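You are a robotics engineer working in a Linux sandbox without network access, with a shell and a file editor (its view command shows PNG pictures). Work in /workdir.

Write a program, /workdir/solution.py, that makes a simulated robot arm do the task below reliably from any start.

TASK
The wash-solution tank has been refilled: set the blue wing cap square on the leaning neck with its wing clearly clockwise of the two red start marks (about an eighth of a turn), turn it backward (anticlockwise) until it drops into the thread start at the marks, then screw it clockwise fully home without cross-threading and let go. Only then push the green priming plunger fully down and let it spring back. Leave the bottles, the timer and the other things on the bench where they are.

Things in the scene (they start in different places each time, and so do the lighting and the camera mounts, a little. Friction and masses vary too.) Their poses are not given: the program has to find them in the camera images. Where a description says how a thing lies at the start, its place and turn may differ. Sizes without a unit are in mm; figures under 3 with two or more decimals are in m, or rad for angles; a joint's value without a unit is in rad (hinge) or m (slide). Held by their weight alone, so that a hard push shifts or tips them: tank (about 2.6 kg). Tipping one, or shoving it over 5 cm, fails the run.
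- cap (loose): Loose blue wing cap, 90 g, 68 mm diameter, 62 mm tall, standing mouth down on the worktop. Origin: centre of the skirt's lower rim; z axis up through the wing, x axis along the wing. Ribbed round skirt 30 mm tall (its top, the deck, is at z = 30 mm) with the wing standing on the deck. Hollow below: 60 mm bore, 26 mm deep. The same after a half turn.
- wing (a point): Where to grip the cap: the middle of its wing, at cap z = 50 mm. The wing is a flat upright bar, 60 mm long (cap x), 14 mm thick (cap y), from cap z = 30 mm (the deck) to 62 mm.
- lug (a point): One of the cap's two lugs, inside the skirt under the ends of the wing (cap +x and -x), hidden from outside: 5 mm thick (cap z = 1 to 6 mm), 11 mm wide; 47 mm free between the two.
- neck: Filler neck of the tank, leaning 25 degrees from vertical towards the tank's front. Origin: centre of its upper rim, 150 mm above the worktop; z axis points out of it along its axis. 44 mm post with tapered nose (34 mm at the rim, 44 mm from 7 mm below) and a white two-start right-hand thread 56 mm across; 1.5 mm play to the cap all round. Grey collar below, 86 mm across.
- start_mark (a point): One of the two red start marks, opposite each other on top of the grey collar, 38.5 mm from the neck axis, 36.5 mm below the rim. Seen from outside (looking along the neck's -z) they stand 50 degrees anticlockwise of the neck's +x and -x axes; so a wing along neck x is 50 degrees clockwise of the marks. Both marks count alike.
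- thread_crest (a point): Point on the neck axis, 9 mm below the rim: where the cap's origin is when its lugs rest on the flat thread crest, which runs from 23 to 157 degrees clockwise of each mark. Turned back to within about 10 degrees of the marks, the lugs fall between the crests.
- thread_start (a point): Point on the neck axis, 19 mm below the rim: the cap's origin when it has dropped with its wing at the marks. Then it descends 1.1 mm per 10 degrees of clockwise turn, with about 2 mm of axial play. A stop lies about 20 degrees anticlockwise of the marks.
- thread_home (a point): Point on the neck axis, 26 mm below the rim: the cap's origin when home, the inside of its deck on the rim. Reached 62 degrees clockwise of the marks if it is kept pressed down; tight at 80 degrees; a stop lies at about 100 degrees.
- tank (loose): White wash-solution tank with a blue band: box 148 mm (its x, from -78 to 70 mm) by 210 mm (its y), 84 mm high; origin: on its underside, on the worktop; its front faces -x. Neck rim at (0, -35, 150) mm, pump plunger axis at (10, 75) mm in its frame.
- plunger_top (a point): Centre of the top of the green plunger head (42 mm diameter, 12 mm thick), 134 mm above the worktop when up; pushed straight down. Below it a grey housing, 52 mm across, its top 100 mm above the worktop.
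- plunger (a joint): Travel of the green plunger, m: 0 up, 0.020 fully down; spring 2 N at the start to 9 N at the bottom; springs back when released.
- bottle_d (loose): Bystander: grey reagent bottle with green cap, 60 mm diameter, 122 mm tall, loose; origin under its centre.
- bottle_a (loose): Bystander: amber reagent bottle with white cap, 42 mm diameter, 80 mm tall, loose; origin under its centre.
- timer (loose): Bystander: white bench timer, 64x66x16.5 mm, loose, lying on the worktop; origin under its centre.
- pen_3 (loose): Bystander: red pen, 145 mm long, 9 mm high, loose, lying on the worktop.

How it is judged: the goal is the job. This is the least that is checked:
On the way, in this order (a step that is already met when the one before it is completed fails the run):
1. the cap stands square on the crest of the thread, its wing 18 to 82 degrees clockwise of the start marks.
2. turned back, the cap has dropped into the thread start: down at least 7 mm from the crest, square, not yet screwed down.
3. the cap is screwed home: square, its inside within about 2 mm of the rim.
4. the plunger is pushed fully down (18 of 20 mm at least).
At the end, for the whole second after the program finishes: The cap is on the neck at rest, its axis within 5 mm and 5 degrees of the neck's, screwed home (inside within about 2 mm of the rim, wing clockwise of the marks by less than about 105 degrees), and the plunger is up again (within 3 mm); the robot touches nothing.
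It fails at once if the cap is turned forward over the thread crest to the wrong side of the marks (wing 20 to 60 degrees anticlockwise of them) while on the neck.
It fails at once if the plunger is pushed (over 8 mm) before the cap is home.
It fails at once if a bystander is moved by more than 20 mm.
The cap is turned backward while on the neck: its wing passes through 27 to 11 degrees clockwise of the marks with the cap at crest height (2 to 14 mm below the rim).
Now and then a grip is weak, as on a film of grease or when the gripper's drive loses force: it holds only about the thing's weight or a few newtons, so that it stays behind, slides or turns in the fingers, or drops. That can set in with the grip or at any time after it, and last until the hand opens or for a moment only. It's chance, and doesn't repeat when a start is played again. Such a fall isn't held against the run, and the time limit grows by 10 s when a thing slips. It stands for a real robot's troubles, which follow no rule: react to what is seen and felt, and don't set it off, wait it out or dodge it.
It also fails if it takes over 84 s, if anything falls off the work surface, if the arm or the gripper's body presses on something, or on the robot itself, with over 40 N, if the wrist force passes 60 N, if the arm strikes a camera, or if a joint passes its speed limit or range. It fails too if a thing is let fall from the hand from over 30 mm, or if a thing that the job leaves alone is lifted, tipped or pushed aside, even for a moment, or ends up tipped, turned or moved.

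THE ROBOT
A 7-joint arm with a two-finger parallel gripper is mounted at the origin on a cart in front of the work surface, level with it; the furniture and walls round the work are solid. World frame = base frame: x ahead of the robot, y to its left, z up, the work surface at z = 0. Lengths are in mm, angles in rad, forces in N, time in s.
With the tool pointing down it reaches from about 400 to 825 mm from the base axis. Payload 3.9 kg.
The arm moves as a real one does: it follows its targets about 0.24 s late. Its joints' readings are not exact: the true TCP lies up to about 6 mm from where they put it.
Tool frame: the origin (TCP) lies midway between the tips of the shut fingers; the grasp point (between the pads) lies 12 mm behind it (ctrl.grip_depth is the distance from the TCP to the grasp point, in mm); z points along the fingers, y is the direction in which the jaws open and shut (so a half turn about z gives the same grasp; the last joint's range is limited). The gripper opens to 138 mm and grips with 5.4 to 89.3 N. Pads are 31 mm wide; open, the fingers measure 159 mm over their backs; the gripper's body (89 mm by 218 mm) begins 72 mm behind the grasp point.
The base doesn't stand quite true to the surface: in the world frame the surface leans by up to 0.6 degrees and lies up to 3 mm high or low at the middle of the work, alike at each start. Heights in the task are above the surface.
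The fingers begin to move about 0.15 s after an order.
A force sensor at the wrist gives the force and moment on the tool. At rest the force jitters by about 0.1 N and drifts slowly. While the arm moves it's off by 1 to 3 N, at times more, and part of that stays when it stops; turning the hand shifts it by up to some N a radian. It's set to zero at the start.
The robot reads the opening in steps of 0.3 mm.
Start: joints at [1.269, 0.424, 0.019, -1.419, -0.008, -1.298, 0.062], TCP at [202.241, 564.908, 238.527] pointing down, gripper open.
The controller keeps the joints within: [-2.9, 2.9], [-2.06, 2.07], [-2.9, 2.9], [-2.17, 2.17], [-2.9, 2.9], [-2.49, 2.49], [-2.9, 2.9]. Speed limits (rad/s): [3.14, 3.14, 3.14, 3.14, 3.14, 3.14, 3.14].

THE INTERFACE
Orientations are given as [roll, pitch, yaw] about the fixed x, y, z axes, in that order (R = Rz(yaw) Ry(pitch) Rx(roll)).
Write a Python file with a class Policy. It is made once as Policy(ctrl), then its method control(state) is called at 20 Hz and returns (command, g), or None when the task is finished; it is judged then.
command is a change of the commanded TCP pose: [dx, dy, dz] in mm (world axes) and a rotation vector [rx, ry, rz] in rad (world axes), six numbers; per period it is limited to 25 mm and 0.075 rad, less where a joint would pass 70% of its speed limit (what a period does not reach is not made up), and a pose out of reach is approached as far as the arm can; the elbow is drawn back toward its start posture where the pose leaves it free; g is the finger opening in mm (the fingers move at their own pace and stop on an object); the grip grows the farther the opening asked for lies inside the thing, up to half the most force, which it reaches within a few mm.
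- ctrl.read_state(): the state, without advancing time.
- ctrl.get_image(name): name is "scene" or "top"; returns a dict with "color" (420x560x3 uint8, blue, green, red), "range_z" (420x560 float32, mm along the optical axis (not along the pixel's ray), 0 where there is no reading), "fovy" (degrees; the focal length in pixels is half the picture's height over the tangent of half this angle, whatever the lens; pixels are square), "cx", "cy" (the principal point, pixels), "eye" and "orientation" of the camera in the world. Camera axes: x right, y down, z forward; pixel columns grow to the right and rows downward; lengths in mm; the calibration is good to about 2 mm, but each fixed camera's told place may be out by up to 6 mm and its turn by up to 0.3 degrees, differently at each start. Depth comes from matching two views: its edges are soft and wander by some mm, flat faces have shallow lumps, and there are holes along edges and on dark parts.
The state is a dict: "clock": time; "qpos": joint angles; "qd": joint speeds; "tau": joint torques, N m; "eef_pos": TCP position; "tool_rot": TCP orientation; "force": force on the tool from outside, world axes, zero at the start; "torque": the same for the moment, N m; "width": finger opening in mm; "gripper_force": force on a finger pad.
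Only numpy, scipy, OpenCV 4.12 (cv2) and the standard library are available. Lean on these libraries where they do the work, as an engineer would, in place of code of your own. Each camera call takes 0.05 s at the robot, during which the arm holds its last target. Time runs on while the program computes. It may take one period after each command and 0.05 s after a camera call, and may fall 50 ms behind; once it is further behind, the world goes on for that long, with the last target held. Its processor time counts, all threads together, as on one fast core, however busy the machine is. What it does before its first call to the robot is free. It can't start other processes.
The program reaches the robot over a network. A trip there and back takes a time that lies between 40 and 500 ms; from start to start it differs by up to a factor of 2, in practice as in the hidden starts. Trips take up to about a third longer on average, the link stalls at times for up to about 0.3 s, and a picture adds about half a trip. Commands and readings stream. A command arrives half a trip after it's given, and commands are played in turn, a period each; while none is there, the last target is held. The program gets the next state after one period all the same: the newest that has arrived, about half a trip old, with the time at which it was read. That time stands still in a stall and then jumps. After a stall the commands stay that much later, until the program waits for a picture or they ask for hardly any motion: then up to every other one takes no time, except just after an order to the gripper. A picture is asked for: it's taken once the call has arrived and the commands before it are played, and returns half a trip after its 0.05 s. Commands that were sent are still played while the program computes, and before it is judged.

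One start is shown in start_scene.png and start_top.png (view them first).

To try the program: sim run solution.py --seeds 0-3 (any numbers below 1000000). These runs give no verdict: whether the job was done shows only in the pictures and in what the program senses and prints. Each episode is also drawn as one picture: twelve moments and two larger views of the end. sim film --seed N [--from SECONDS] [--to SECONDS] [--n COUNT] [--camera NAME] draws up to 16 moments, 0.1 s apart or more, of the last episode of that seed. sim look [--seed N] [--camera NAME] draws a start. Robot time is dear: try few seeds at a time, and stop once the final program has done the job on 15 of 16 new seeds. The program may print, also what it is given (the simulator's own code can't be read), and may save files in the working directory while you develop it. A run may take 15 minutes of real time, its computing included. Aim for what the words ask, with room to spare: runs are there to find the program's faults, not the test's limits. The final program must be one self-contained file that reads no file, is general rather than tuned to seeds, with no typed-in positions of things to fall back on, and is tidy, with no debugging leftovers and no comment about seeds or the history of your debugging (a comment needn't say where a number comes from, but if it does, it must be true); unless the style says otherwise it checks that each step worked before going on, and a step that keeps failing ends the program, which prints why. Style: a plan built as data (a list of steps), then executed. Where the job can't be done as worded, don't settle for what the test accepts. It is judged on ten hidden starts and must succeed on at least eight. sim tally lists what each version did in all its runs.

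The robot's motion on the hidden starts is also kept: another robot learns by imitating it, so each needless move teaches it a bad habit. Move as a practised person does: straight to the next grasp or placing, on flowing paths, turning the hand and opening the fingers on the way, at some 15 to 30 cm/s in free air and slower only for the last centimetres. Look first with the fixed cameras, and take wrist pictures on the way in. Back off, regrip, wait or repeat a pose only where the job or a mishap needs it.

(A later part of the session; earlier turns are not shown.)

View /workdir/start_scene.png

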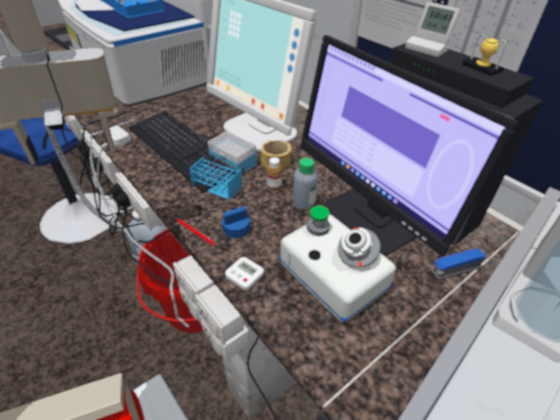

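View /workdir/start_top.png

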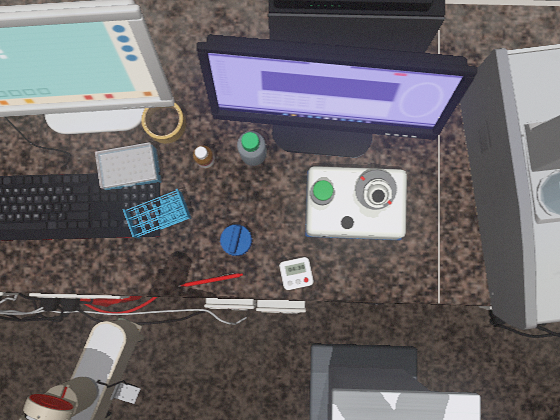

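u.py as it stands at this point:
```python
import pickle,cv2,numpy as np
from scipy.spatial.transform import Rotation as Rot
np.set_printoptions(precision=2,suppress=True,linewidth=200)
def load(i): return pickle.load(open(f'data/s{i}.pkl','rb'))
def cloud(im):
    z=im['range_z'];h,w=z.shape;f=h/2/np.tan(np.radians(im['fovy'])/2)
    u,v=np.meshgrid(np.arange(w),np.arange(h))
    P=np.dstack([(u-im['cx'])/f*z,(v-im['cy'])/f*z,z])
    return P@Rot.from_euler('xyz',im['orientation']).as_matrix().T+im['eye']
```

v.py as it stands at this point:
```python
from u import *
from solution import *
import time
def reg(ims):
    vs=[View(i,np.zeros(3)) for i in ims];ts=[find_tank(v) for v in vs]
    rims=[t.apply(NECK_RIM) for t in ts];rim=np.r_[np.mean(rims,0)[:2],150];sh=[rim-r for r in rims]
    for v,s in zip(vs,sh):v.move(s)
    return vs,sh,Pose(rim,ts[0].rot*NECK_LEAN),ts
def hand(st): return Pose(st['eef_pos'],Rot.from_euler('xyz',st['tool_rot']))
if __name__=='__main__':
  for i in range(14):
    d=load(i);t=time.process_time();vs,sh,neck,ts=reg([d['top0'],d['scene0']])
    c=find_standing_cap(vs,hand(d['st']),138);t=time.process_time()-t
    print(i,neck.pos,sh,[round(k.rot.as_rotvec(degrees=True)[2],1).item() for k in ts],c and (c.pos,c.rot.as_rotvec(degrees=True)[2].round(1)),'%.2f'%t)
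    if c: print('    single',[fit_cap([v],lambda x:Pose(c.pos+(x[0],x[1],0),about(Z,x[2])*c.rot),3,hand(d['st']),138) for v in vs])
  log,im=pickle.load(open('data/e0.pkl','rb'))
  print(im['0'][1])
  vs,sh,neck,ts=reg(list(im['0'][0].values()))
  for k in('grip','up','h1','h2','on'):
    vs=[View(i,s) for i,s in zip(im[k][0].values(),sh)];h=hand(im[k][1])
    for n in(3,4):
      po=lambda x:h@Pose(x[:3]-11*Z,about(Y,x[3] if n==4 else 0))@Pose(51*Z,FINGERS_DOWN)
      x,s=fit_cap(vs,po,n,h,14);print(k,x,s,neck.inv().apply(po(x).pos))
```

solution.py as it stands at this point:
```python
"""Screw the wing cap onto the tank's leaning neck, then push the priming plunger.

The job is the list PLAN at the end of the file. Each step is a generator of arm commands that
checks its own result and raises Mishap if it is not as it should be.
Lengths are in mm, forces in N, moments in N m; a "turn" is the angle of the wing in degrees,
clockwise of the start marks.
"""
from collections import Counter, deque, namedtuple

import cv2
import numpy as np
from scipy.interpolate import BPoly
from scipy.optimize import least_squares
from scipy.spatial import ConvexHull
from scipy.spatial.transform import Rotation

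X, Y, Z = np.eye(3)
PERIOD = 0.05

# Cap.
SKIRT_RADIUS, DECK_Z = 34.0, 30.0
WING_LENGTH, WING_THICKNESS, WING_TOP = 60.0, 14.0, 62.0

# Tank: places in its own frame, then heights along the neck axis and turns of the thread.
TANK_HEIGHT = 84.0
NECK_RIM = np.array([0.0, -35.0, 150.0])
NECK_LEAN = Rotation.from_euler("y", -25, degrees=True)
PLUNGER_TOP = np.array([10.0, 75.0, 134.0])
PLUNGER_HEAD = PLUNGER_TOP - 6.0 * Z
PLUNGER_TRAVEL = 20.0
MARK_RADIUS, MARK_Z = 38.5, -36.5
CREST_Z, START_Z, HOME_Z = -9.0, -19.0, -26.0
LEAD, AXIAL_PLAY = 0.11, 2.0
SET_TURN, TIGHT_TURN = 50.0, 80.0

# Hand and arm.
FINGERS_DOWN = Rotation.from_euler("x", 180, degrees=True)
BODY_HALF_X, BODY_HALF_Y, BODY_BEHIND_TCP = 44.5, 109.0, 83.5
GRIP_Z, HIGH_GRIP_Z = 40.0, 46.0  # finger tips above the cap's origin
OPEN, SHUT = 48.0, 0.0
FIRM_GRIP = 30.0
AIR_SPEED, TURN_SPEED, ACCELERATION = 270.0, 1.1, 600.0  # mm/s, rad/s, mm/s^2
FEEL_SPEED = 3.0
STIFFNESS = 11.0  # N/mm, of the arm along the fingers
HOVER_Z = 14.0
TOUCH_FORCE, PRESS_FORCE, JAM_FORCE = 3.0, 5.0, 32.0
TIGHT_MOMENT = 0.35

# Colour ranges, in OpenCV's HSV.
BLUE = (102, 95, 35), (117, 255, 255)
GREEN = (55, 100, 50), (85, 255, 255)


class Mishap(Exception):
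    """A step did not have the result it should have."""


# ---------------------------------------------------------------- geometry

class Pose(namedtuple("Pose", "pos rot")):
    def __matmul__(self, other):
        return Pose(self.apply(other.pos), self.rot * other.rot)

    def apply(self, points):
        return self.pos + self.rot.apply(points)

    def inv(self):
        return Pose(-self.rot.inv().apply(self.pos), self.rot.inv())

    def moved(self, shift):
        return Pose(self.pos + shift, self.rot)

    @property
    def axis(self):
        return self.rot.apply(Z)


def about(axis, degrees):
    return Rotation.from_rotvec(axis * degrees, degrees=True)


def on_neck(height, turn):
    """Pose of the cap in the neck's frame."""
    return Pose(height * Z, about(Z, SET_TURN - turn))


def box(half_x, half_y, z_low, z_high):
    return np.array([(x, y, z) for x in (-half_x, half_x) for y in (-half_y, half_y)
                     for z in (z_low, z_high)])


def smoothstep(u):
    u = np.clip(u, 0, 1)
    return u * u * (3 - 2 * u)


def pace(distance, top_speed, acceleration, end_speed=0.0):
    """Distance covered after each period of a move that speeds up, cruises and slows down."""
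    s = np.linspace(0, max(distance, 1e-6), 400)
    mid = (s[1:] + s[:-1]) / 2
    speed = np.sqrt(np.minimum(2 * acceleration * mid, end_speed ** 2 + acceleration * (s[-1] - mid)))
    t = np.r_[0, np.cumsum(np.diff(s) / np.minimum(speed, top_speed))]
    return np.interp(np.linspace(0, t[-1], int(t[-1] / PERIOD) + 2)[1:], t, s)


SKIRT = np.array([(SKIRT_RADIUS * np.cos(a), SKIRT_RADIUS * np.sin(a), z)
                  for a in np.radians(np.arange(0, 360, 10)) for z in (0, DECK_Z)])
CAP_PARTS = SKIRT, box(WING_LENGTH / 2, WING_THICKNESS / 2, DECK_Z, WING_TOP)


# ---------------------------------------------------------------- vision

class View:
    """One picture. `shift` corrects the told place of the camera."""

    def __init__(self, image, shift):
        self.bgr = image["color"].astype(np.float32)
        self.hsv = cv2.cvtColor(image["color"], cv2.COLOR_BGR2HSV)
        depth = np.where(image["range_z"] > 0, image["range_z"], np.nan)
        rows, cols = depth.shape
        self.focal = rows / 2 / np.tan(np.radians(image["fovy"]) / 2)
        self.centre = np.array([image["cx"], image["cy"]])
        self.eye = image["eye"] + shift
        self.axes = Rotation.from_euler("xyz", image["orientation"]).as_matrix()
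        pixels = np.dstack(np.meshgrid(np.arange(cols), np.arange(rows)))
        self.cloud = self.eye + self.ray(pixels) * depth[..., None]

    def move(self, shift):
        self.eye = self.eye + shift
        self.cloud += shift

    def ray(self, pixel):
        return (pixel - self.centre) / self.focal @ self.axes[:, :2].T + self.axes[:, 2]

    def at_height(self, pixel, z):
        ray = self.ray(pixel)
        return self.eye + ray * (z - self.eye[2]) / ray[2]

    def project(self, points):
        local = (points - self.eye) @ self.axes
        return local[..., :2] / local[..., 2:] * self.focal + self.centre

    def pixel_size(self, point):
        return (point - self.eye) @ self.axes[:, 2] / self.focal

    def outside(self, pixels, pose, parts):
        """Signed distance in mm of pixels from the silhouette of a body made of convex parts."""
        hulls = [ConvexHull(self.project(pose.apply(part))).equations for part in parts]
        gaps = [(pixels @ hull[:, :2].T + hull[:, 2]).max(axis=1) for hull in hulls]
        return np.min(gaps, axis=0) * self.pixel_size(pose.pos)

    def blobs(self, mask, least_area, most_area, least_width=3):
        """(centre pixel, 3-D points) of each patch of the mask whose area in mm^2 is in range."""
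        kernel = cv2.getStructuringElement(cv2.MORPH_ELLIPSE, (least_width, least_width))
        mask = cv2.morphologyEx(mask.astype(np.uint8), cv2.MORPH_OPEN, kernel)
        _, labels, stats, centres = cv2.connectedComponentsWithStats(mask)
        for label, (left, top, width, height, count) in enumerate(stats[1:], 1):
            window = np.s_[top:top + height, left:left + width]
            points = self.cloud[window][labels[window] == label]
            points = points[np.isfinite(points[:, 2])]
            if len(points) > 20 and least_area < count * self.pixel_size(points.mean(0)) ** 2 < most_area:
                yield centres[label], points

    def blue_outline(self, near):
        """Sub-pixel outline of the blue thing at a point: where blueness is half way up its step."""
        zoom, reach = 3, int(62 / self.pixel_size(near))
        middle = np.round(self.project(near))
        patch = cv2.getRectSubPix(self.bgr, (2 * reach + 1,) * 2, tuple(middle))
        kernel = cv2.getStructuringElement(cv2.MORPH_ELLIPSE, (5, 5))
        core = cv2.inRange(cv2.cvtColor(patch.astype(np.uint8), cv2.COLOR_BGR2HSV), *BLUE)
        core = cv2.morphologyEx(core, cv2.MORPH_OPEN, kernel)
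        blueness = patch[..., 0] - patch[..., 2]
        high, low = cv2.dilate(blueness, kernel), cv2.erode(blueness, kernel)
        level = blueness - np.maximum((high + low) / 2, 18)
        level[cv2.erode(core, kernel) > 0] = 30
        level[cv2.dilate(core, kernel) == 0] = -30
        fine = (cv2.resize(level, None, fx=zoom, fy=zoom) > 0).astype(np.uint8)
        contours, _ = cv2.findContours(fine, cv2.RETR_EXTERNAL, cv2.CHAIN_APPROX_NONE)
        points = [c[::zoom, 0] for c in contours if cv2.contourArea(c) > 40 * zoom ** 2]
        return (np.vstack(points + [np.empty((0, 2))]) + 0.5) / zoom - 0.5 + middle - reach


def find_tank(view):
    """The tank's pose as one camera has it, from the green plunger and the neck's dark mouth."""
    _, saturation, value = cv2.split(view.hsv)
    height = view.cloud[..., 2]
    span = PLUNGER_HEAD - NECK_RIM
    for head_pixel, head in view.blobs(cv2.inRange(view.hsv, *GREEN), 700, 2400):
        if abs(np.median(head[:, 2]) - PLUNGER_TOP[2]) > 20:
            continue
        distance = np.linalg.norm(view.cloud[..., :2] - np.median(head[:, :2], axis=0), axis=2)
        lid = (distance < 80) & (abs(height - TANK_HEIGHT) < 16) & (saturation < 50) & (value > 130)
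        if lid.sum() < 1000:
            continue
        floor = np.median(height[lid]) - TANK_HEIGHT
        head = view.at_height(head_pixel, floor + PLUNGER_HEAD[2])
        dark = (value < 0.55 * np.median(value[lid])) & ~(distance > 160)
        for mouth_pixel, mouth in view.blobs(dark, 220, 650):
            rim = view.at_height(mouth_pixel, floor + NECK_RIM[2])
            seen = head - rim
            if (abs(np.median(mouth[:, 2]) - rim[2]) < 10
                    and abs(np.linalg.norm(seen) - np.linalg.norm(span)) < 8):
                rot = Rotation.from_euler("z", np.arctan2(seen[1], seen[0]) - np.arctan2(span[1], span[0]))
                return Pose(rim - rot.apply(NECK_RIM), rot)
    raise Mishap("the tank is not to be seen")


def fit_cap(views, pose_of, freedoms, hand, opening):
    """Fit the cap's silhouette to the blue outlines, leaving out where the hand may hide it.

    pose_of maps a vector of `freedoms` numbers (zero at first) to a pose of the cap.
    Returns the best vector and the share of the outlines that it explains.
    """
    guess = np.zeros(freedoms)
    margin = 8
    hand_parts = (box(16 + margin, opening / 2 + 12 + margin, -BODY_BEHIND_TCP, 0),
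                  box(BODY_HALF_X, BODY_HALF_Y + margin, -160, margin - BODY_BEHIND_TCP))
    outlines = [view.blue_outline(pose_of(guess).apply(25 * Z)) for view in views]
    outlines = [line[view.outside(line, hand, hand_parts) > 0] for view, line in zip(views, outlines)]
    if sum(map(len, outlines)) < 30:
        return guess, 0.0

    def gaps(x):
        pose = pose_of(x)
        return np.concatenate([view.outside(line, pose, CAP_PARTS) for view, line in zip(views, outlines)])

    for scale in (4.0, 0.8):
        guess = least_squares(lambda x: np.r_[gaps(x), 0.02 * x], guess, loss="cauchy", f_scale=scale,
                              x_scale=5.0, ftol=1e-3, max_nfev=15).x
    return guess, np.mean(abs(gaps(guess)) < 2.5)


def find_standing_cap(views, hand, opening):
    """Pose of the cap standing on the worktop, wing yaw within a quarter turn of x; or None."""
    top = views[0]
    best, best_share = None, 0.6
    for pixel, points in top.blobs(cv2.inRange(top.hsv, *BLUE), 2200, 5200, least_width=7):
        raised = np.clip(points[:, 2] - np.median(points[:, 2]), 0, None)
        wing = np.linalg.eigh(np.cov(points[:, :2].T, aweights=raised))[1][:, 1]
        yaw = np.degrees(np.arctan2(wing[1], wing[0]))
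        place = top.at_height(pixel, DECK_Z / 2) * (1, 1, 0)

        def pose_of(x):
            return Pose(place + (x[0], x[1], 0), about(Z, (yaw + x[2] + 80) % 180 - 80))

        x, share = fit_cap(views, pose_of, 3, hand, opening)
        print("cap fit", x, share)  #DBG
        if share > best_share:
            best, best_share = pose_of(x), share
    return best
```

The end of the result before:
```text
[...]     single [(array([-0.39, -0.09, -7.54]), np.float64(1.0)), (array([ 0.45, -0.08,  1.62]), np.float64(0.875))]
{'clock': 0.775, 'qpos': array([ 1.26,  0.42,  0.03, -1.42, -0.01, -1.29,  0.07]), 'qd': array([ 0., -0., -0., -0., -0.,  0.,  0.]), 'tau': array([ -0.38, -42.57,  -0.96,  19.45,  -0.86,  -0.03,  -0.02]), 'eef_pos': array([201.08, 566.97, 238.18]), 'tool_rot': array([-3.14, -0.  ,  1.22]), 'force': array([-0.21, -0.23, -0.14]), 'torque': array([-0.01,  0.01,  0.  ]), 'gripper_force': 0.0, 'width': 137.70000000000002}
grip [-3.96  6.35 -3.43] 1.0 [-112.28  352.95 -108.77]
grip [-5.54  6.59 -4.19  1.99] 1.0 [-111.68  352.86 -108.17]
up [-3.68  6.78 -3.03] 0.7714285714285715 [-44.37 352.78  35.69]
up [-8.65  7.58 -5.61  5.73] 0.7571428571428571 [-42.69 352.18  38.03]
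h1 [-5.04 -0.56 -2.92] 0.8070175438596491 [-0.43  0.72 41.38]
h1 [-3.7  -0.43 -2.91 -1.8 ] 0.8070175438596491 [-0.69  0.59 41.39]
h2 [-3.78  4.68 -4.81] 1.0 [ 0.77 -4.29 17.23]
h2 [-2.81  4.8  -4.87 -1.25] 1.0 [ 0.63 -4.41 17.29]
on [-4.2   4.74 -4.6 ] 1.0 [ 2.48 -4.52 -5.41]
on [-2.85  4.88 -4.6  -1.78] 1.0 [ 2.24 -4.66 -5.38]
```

```bash
cd /workdir; cp v.py r.py; cat > draw.py <<'E'
from u import *
from solution import *
def draw(v,pose,h=None,Z_=5,R=32):
    c=np.round(v.project(pose.apply(25*Z)));a=cv2.resize(cv2.getRectSubPix(v.bgr,(2*R,2*R),tuple(c-.5)).astype('u1'),None,fx=Z_,fy=Z_,interpolation=cv2.INTER_CUBIC)
    T=lambda p:np.round((p-c+R+.5)*Z_-.5).astype(int)
    for p in CAP_PARTS: cv2.polylines(a,[cv2.convexHull(T(v.project(pose.apply(p))))],1,(0,255,255))
    for p in T(v.blue_outline(pose.apply(25*Z))): cv2.circle(a,p.tolist(),1,(0,0,255),-1)
    if h:
        for p in h[1]: cv2.polylines(a,[cv2.convexHull(T(v.project(h[0].apply(p))))],1,(0,255,0))
    return a
def grid(t,n):
    t=t+[t[0]*0]*(-len(t)%n);return np.vstack([np.hstack(t[i:i+n]) for i in range(0,len(t),n)])
E
cat > v.py <<'E'
from r import *
from draw import *
t=[]
for i in (2,3,6,7,8,9,10,12,13):
    d=load(i);vs,sh,neck,ts=reg([d['top0'],d['scene0']])
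    c=find_standing_cap(vs,hand(d['st']),138);t+=[draw(v,c) for v in vs]
log,im=pickle.load(open('data/e0.pkl','rb'))
vs,sh,neck,ts=reg(list(im['0'][0].values()))
for k in('grip','up','h1','h2','on'):
    vs=[View(i,s) for i,s in zip(im[k][0].values(),sh)];h=hand(im[k][1])
    po=lambda x:h@Pose(x[:3]+40*Z,FINGERS_DOWN)
    x,s=fit_cap(vs,po,3,h,14);t+=[draw(v,po(x),(h,(box(24,27,-83.5,0),box(44.5,117,-160,-75)))) for v in vs]
cv2.imwrite('a.png',grid(t,6))
E
python3 v.py >/dev/null
```

View /workdir/a.png

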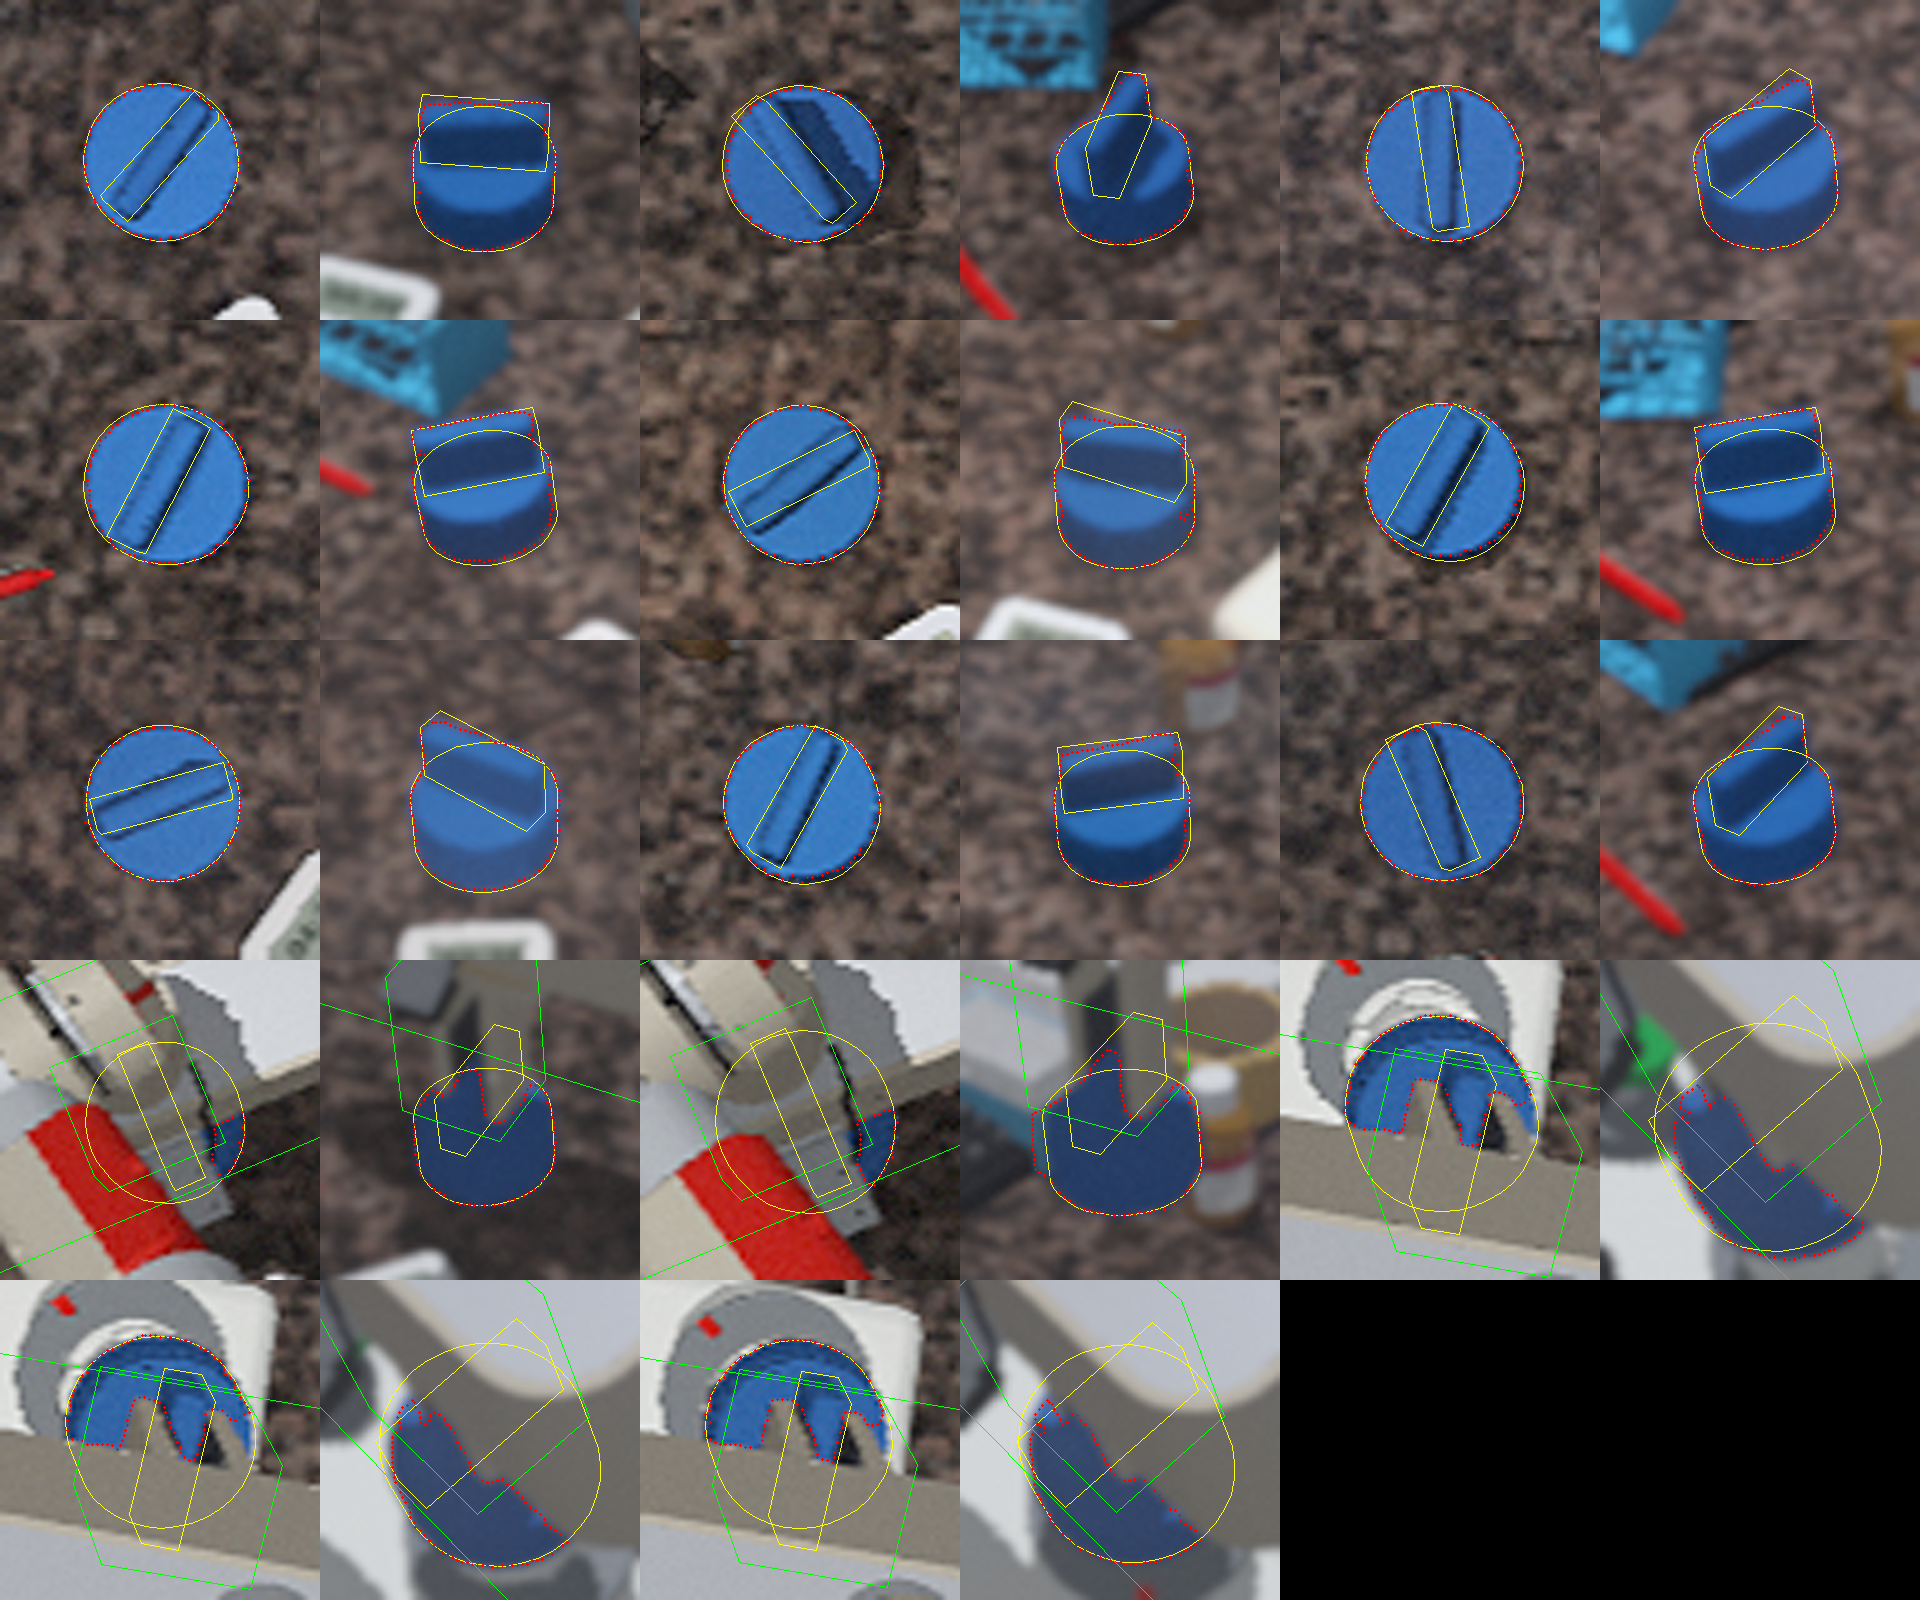

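```bash
cd /workdir; python3 - <<'E'
s=open('solution.py').read()
s=s.replace('''BODY_HALF_X, BODY_HALF_Y, BODY_BEHIND_TCP = 44.5, 109.0, 83.5''','''BODY_HALF_X, BODY_HALF_Y, BODY_BEHIND_TCP = 34.0, 109.0, 83.5  # without the bracket on its side''')
a=s.index('SKIRT = np.array');b=s.index('# ---------------------------------------------------------------- vision')
s=s[:a]+'''def cylinder(radius, z_low, z_high):
    return np.array([(radius * np.cos(a), radius * np.sin(a), z)
                     for a in np.radians(np.arange(0, 360, 10)) for z in (z_low, z_high)])


# Convex parts, by their corners.
CAP_PARTS = (cylinder(SKIRT_RADIUS, 0, DECK_Z),
             np.vstack([box(WING_LENGTH / 2 - 1, WING_THICKNESS / 2 - 1, DECK_Z, WING_TOP - 4),
                        box(WING_LENGTH / 2 - 2, WING_THICKNESS / 2 - 4, DECK_Z, WING_TOP)]))
HAND_BODY = np.vstack([cylinder(BODY_HALF_X, -160, -BODY_BEHIND_TCP) + side * (BODY_HALF_Y - BODY_HALF_X) * Y
                       for side in (-1, 1)])


'''+s[b:]
a=s.index('    margin = 8');b=s.index('    outlines = [view.blue')
s=s[:a]+'''    hand_parts = box(16, opening / 2 + 10, -BODY_BEHIND_TCP, 0), HAND_BODY
'''+s[b:]
s=s.replace("hand, hand_parts) > 0]","hand, hand_parts) > 3]")
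a=s.index('        raised = ');b=s.index('        print("cap fit"')
s=s[:a]+'''        place = top.at_height(pixel, DECK_Z / 2) * (1, 1, 0)
        rot = about(Z, (wing_yaw(top, pixel, points) + 80) % 180 - 80)

        def pose_of(x):
            return Pose(place + (x[0], x[1], 0), rot)

        x, share = fit_cap(views, pose_of, 2, hand, opening)
'''+s[b:]
s=s.replace('''def find_standing_cap''','''def wing_yaw(top, pixel, points):
    """Direction of the wing in degrees: roughly from its height, then finely from its edges."""
    raised = np.clip(points[:, 2] - np.median(points[:, 2]), 0, None)
    along = np.linalg.eigh(np.cov(points[:, :2].T, aweights=raised))[1][:, 1]
    rough = np.degrees(np.arctan2(along[1], along[0]))
    patch = cv2.GaussianBlur(cv2.getRectSubPix(top.bgr, (29, 29), tuple(pixel))[..., 0], None, 0.8)
    inner = np.hypot(*np.mgrid[-14:15, -14:15]) < 22 / top.pixel_size(points.mean(0))
    across, down = (cv2.Scharr(patch, -1, *order)[inner] for order in ((1, 0), (0, 1)))
    edges = np.c_[-down, across] @ top.axes[:2, :2].T
    off = (np.degrees(np.arctan2(edges[:, 1], edges[:, 0])) - rough + 90) % 180 - 90
    fine = 0.0
    for spread in (20, 10, 10):
        fine = np.average(off, weights=(edges ** 2).sum(1) * np.exp(-((off - fine) / spread) ** 2) + 1e-9)
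    print("yaw", rough, fine)  #DBG
    return rough + fine


def find_standing_cap''')
open('solution.py','w').write(s)
s=open('v.py').read()
s=s.replace("(box(24,27,-83.5,0),box(44.5,117,-160,-75))","(box(16,17,-83.5,0),HAND_BODY)").replace("cv2.imwrite","""    print(k,x,s,neck.inv().apply(po(x).pos),fit_cap(vs,lambda x:h@Pose(x[:3]+40*Z,about(Y,x[3])*FINGERS_DOWN),4,h,14))
cv2.imwrite""")
open('v.py','w').write(s)
E
python3 v.py
```

View /workdir/a.png

```text
yaw 146.65406748253847 -3.184545915650219
cap fit [0.23 0.35] 1.0
yaw -150.29484046385576 -1.8722667246310603
cap fit [0.26 1.3 ] 0.8895027624309392
yaw 177.53804900649902 2.343693007811802
cap fit [ 0.35 -0.56] 1.0
yaw 144.36201224948684 6.484997125148544
cap fit [0.41 1.48] 0.9020618556701031
yaw 127.24424407217941 0.41479776609533003
cap fit [ 0.15 -0.25] 0.9479166666666666
yaw 140.4550190667947 10.764709373046829
cap fit [1.22 1.81] 0.8918918918918919
yaw 116.10861053504179 -3.469238757025176
cap fit [ 0.4  -0.16] 1.0
yaw 152.81212299392666 3.2255548133878786
cap fit [-0.19  0.58] 0.9613259668508287
yaw -161.8319088476022 -7.0426245446260545
cap fit [0.54 0.1 ] 0.989010989010989
grip [-3.72  6.24 -3.03] 0.8375 [-112.32  353.18 -109.19] (array([-3.93,  6.  , -2.12, -2.23]), np.float64(0.85))
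up [-3.76  6.83 -2.99] 0.6847826086956522 [-44.42 352.69  35.67] (array([-4.1 ,  6.5 , -1.76, -2.9 ]), np.float64(0.7065217391304348))
h1 [-5.73  0.14 -0.41] 0.7444444444444445 [-1.12  0.01 38.87] (array([-6.69,  0.91,  0.3 , -7.59]), np.float64(0.6555555555555556))
h2 [-3.81  4.83 -4.71] 0.8555555555555555 [ 0.74 -4.44 17.13] (array([-4.58,  5.54, -4.31, -6.87]), np.float64(0.8666666666666667))
on [-4.28  4.87 -4.03] 0.872093023255814 [ 2.39 -4.65 -5.97] (array([-5.11,  5.3 , -3.68, -6.32]), np.float64(0.9418604651162791))
```

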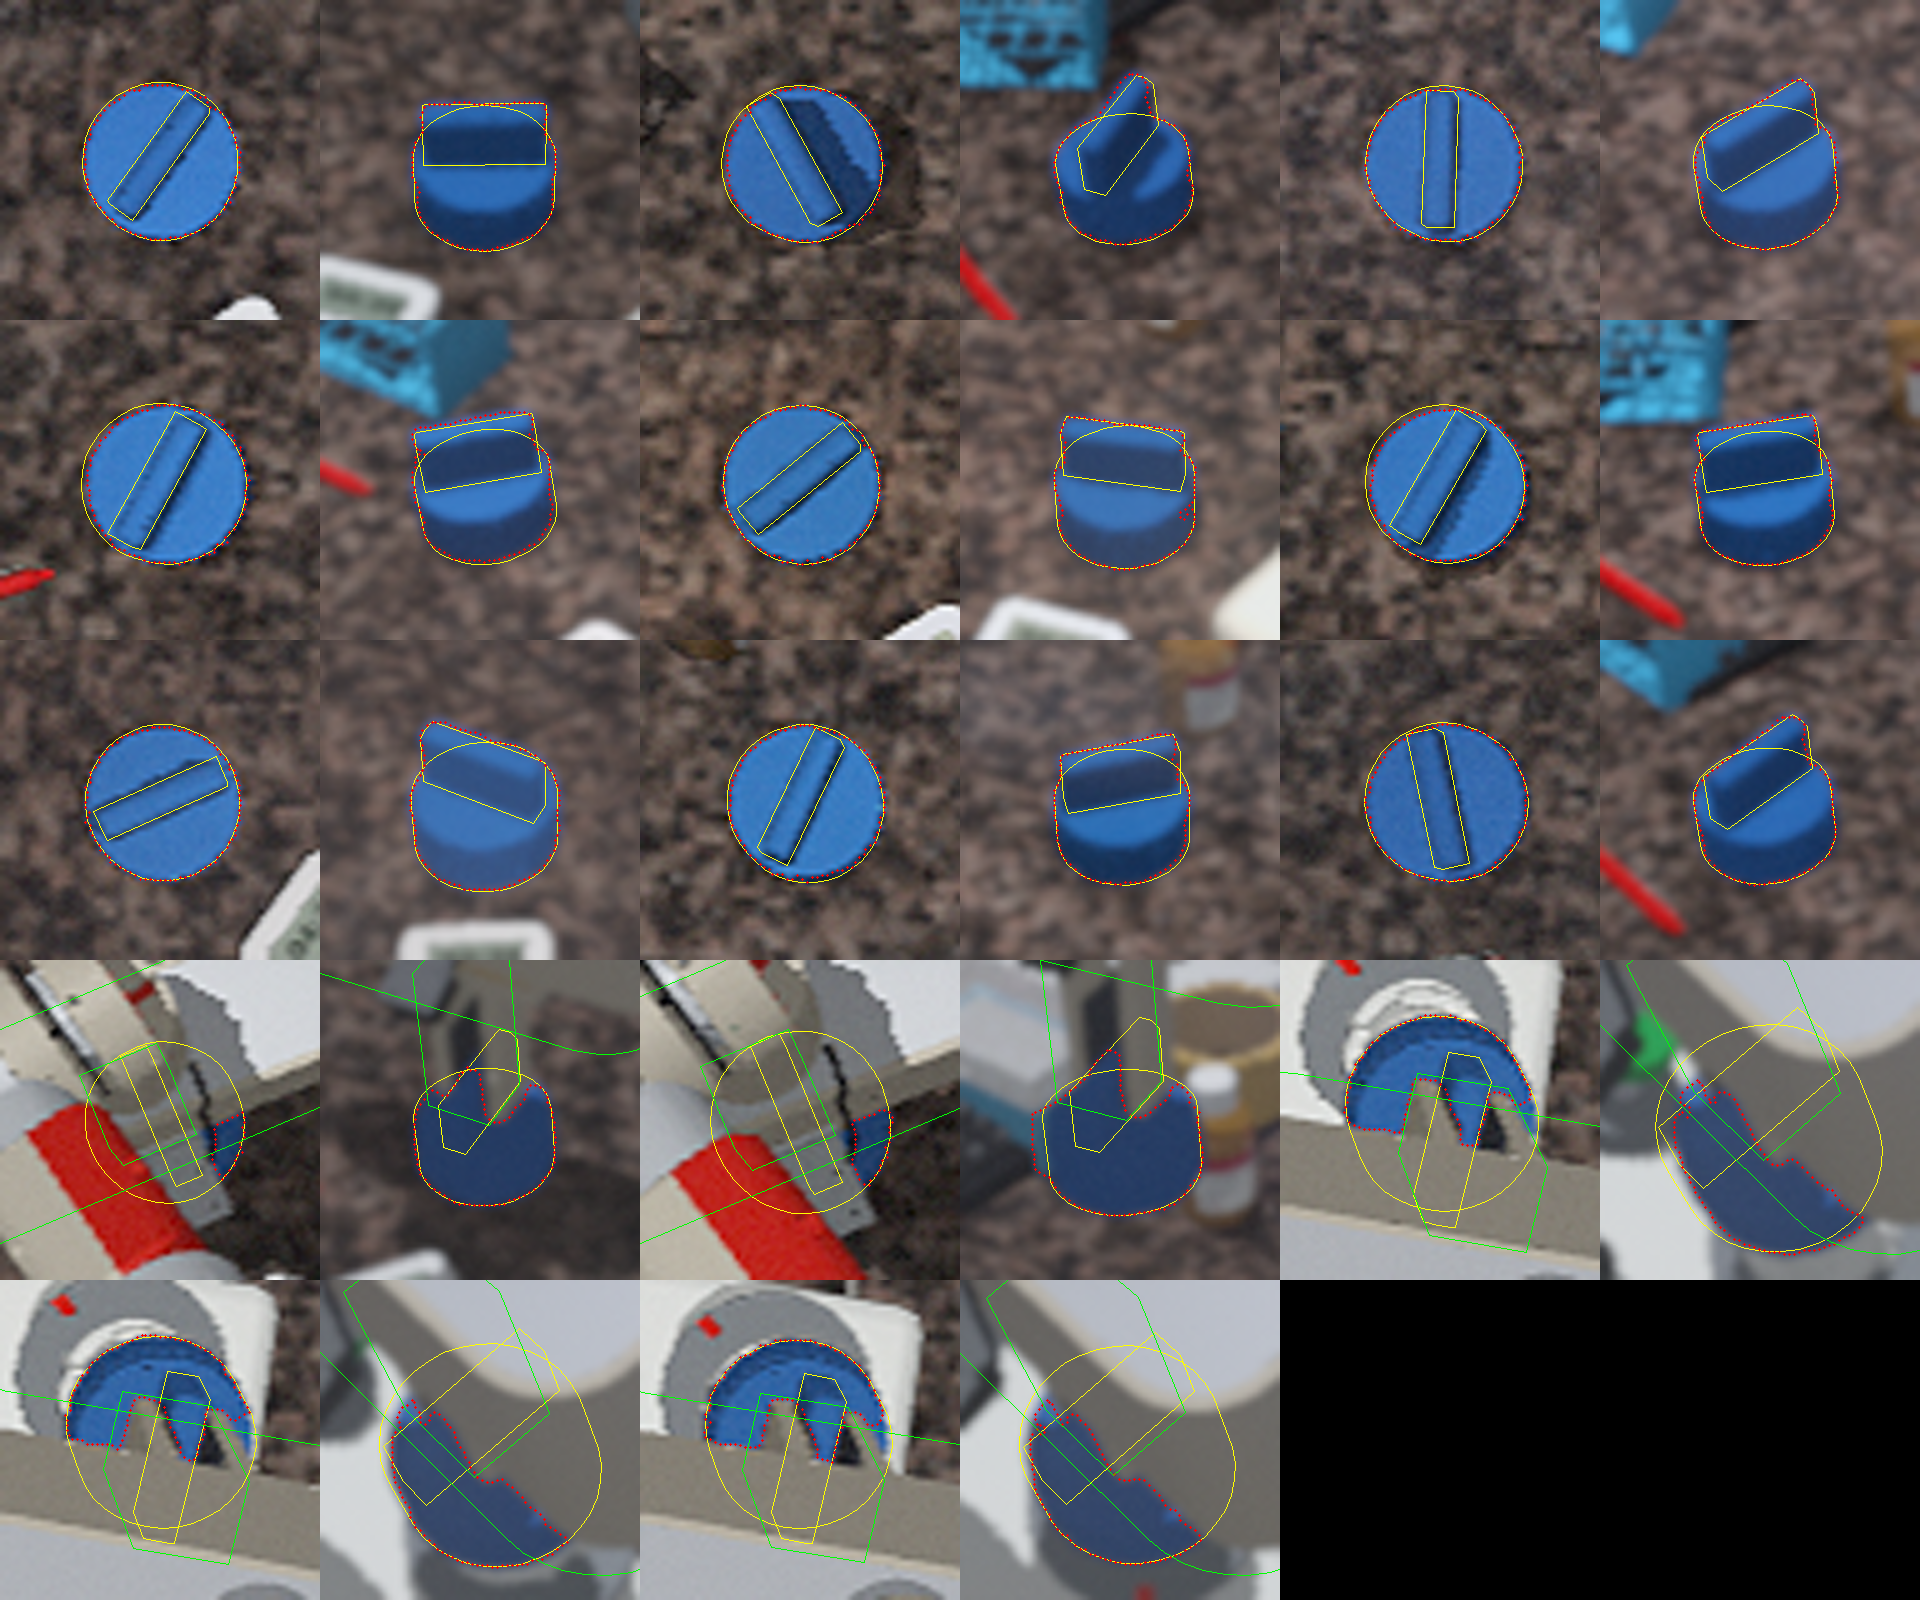

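```bash
cd /workdir; cat > w.py <<'E'
from r import *
log,im=pickle.load(open('data/e0.pkl','rb'))
vs,sh,neck,ts=reg(list(im['0'][0].values()))
for k in('0','pre','grip','up','h1','h2','on'):
    st=im[k][1];h=hand(st);print(k,st['clock'],neck.inv().apply(h.pos),st['qpos'])
    for (n,i),s in zip(im[k][0].items(),sh):
        v=View(i,s);g=lambda a:cv2.cvtColor(a['color'][:130,250:],cv2.COLOR_BGR2GRAY).astype('f4')
        print('   ',n,i['eye'],np.degrees(i['orientation']),np.array(cv2.phaseCorrelate(g(i),g(im['0'][0][n]))[0]),fit_cap([v],lambda x:h@Pose(np.r_[x+[-4,5],36],FINGERS_DOWN),2,h,14))
for t,st,p,q,g in log:
    if 12.7<st['clock']<14.6: print(t,st['clock'],neck.inv().apply(st['eef_pos']))
E
python3 w.py
```

```text
0 0.775 [-325.89  510.86  249.26] [ 1.26  0.42  0.03 -1.42 -0.01 -1.29  0.07]
    top [ 384.18  286.07 1417.57] [-173.21    0.1   -89.85] [0.  0.5] (array([0., 0.]), 0.0)
    scene [ 102.59 -229.84  702.24] [-132.86    1.24  -41.16] [0.  0.5] (array([ 66.22, -27.34]), np.float64(0.30357142857142855))
pre 5.4167 [-97.82 360.34 -76.8 ] [ 0.71  0.68 -0.08 -1.55  0.05 -0.93  0.22]
    top [ 384.18  286.07 1417.57] [-173.21    0.1   -89.85] [0.01 0.5 ] (array([0., 0.]), 0.0)
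    scene [ 102.59 -229.84  702.24] [-132.86    1.24  -41.16] [-0.07  0.5 ] (array([ 0.27, -7.32]), np.float64(0.8135593220338984))
grip 7.9 [-96.96 360.68 -75.62] [ 0.69  0.67 -0.04 -1.56  0.03 -0.92  0.24]
    top [ 384.18  286.07 1417.57] [-173.21    0.1   -89.85] [-0.02  0.48] (array([0., 0.]), 0.0)
    scene [ 102.59 -229.84  702.24] [-132.86    1.24  -41.16] [-0.06  0.51] (array([-0.55,  1.71]), np.float64(0.8571428571428571))
up 10.6583 [-29.31 360.71  69.4 ] [ 0.67  0.51 -0.   -1.38 -0.   -1.25  0.26]
    top [ 384.18  286.07 1417.57] [-173.21    0.1   -89.85] [-0.01  0.48] (array([0., 0.]), 0.0)
    scene [ 102.59 -229.84  702.24] [-132.86    1.24  -41.16] [-0.09  0.45] (array([-0.88,  2.45]), np.float64(0.6962025316455697))
h1 14.4167 [ 4.73  0.42 78.44] [ 0.57  0.03 -0.39 -2.09 -0.24 -0.63  0.52]
    top [ 384.18  286.07 1417.57] [-173.21    0.1   -89.85] [0.04 0.52] (array([-0.94, -5.84]), np.float64(1.0))
    scene [ 102.59 -229.84  702.24] [-132.86    1.24  -41.16] [-0.03  0.51] (array([1.61, 1.48]), np.float64(1.0))
h2 16.8167 [ 4.65  0.62 52.37] [ 0.55  0.08 -0.4  -2.11 -0.21 -0.56  0.48]
    top [ 384.18  286.07 1417.57] [-173.21    0.1   -89.85] [-0.    0.48] (array([-0.26, -0.31]), np.float64(0.9))
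    scene [ 102.59 -229.84  702.24] [-132.86    1.24  -41.16] [-0.04  0.54] (array([1.35, 1.27]), np.float64(1.0))
on 25.2833 [ 6.61  0.45 29.97] [ 0.52  0.14 -0.4  -2.11 -0.18 -0.49  0.44]
    top [ 384.18  286.07 1417.57] [-173.21    0.1   -89.85] [0.   0.48] (array([-0.52, -0.34]), np.float64(0.9347826086956522))
    scene [ 102.59 -229.84  702.24] [-132.86    1.24  -41.16] [-0.07  0.5 ] (array([0.22, 0.71]), np.float64(0.85))
carry 12.7583 [ 0.75 47.98 80.22]
carry 12.8083 [ 2.09 37.91 79.93]
carry 12.85 [ 2.69 30.34 79.71]
carry 12.9083 [ 3.21 21.24 79.38]
carry 12.9583 [ 3.64 14.79 79.15]
carry 13.0083 [ 3.98  9.5  78.97]
carry 13.0583 [ 4.23  5.3  78.82]
carry 13.1083 [ 4.4   2.17 78.7 ]
carry 13.1583 [ 4.38  0.98 78.6 ]
carry 13.2083 [ 4.53  1.03 78.51]
carry 13.2583 [ 4.62  1.22 78.47]
carry 13.2917 [ 4.59  1.41 78.44]
carry 13.3583 [ 4.49  2.05 78.38]
carry 13.4083 [ 4.45  2.74 78.37]
carry 13.425 [ 4.43  3.02 78.37]
h 14.4667 [ 4.71  0.39 78.43]
h 14.5167 [ 4.74  0.39 78.44]
h 14.575 [ 4.72  0.37 78.43]
```

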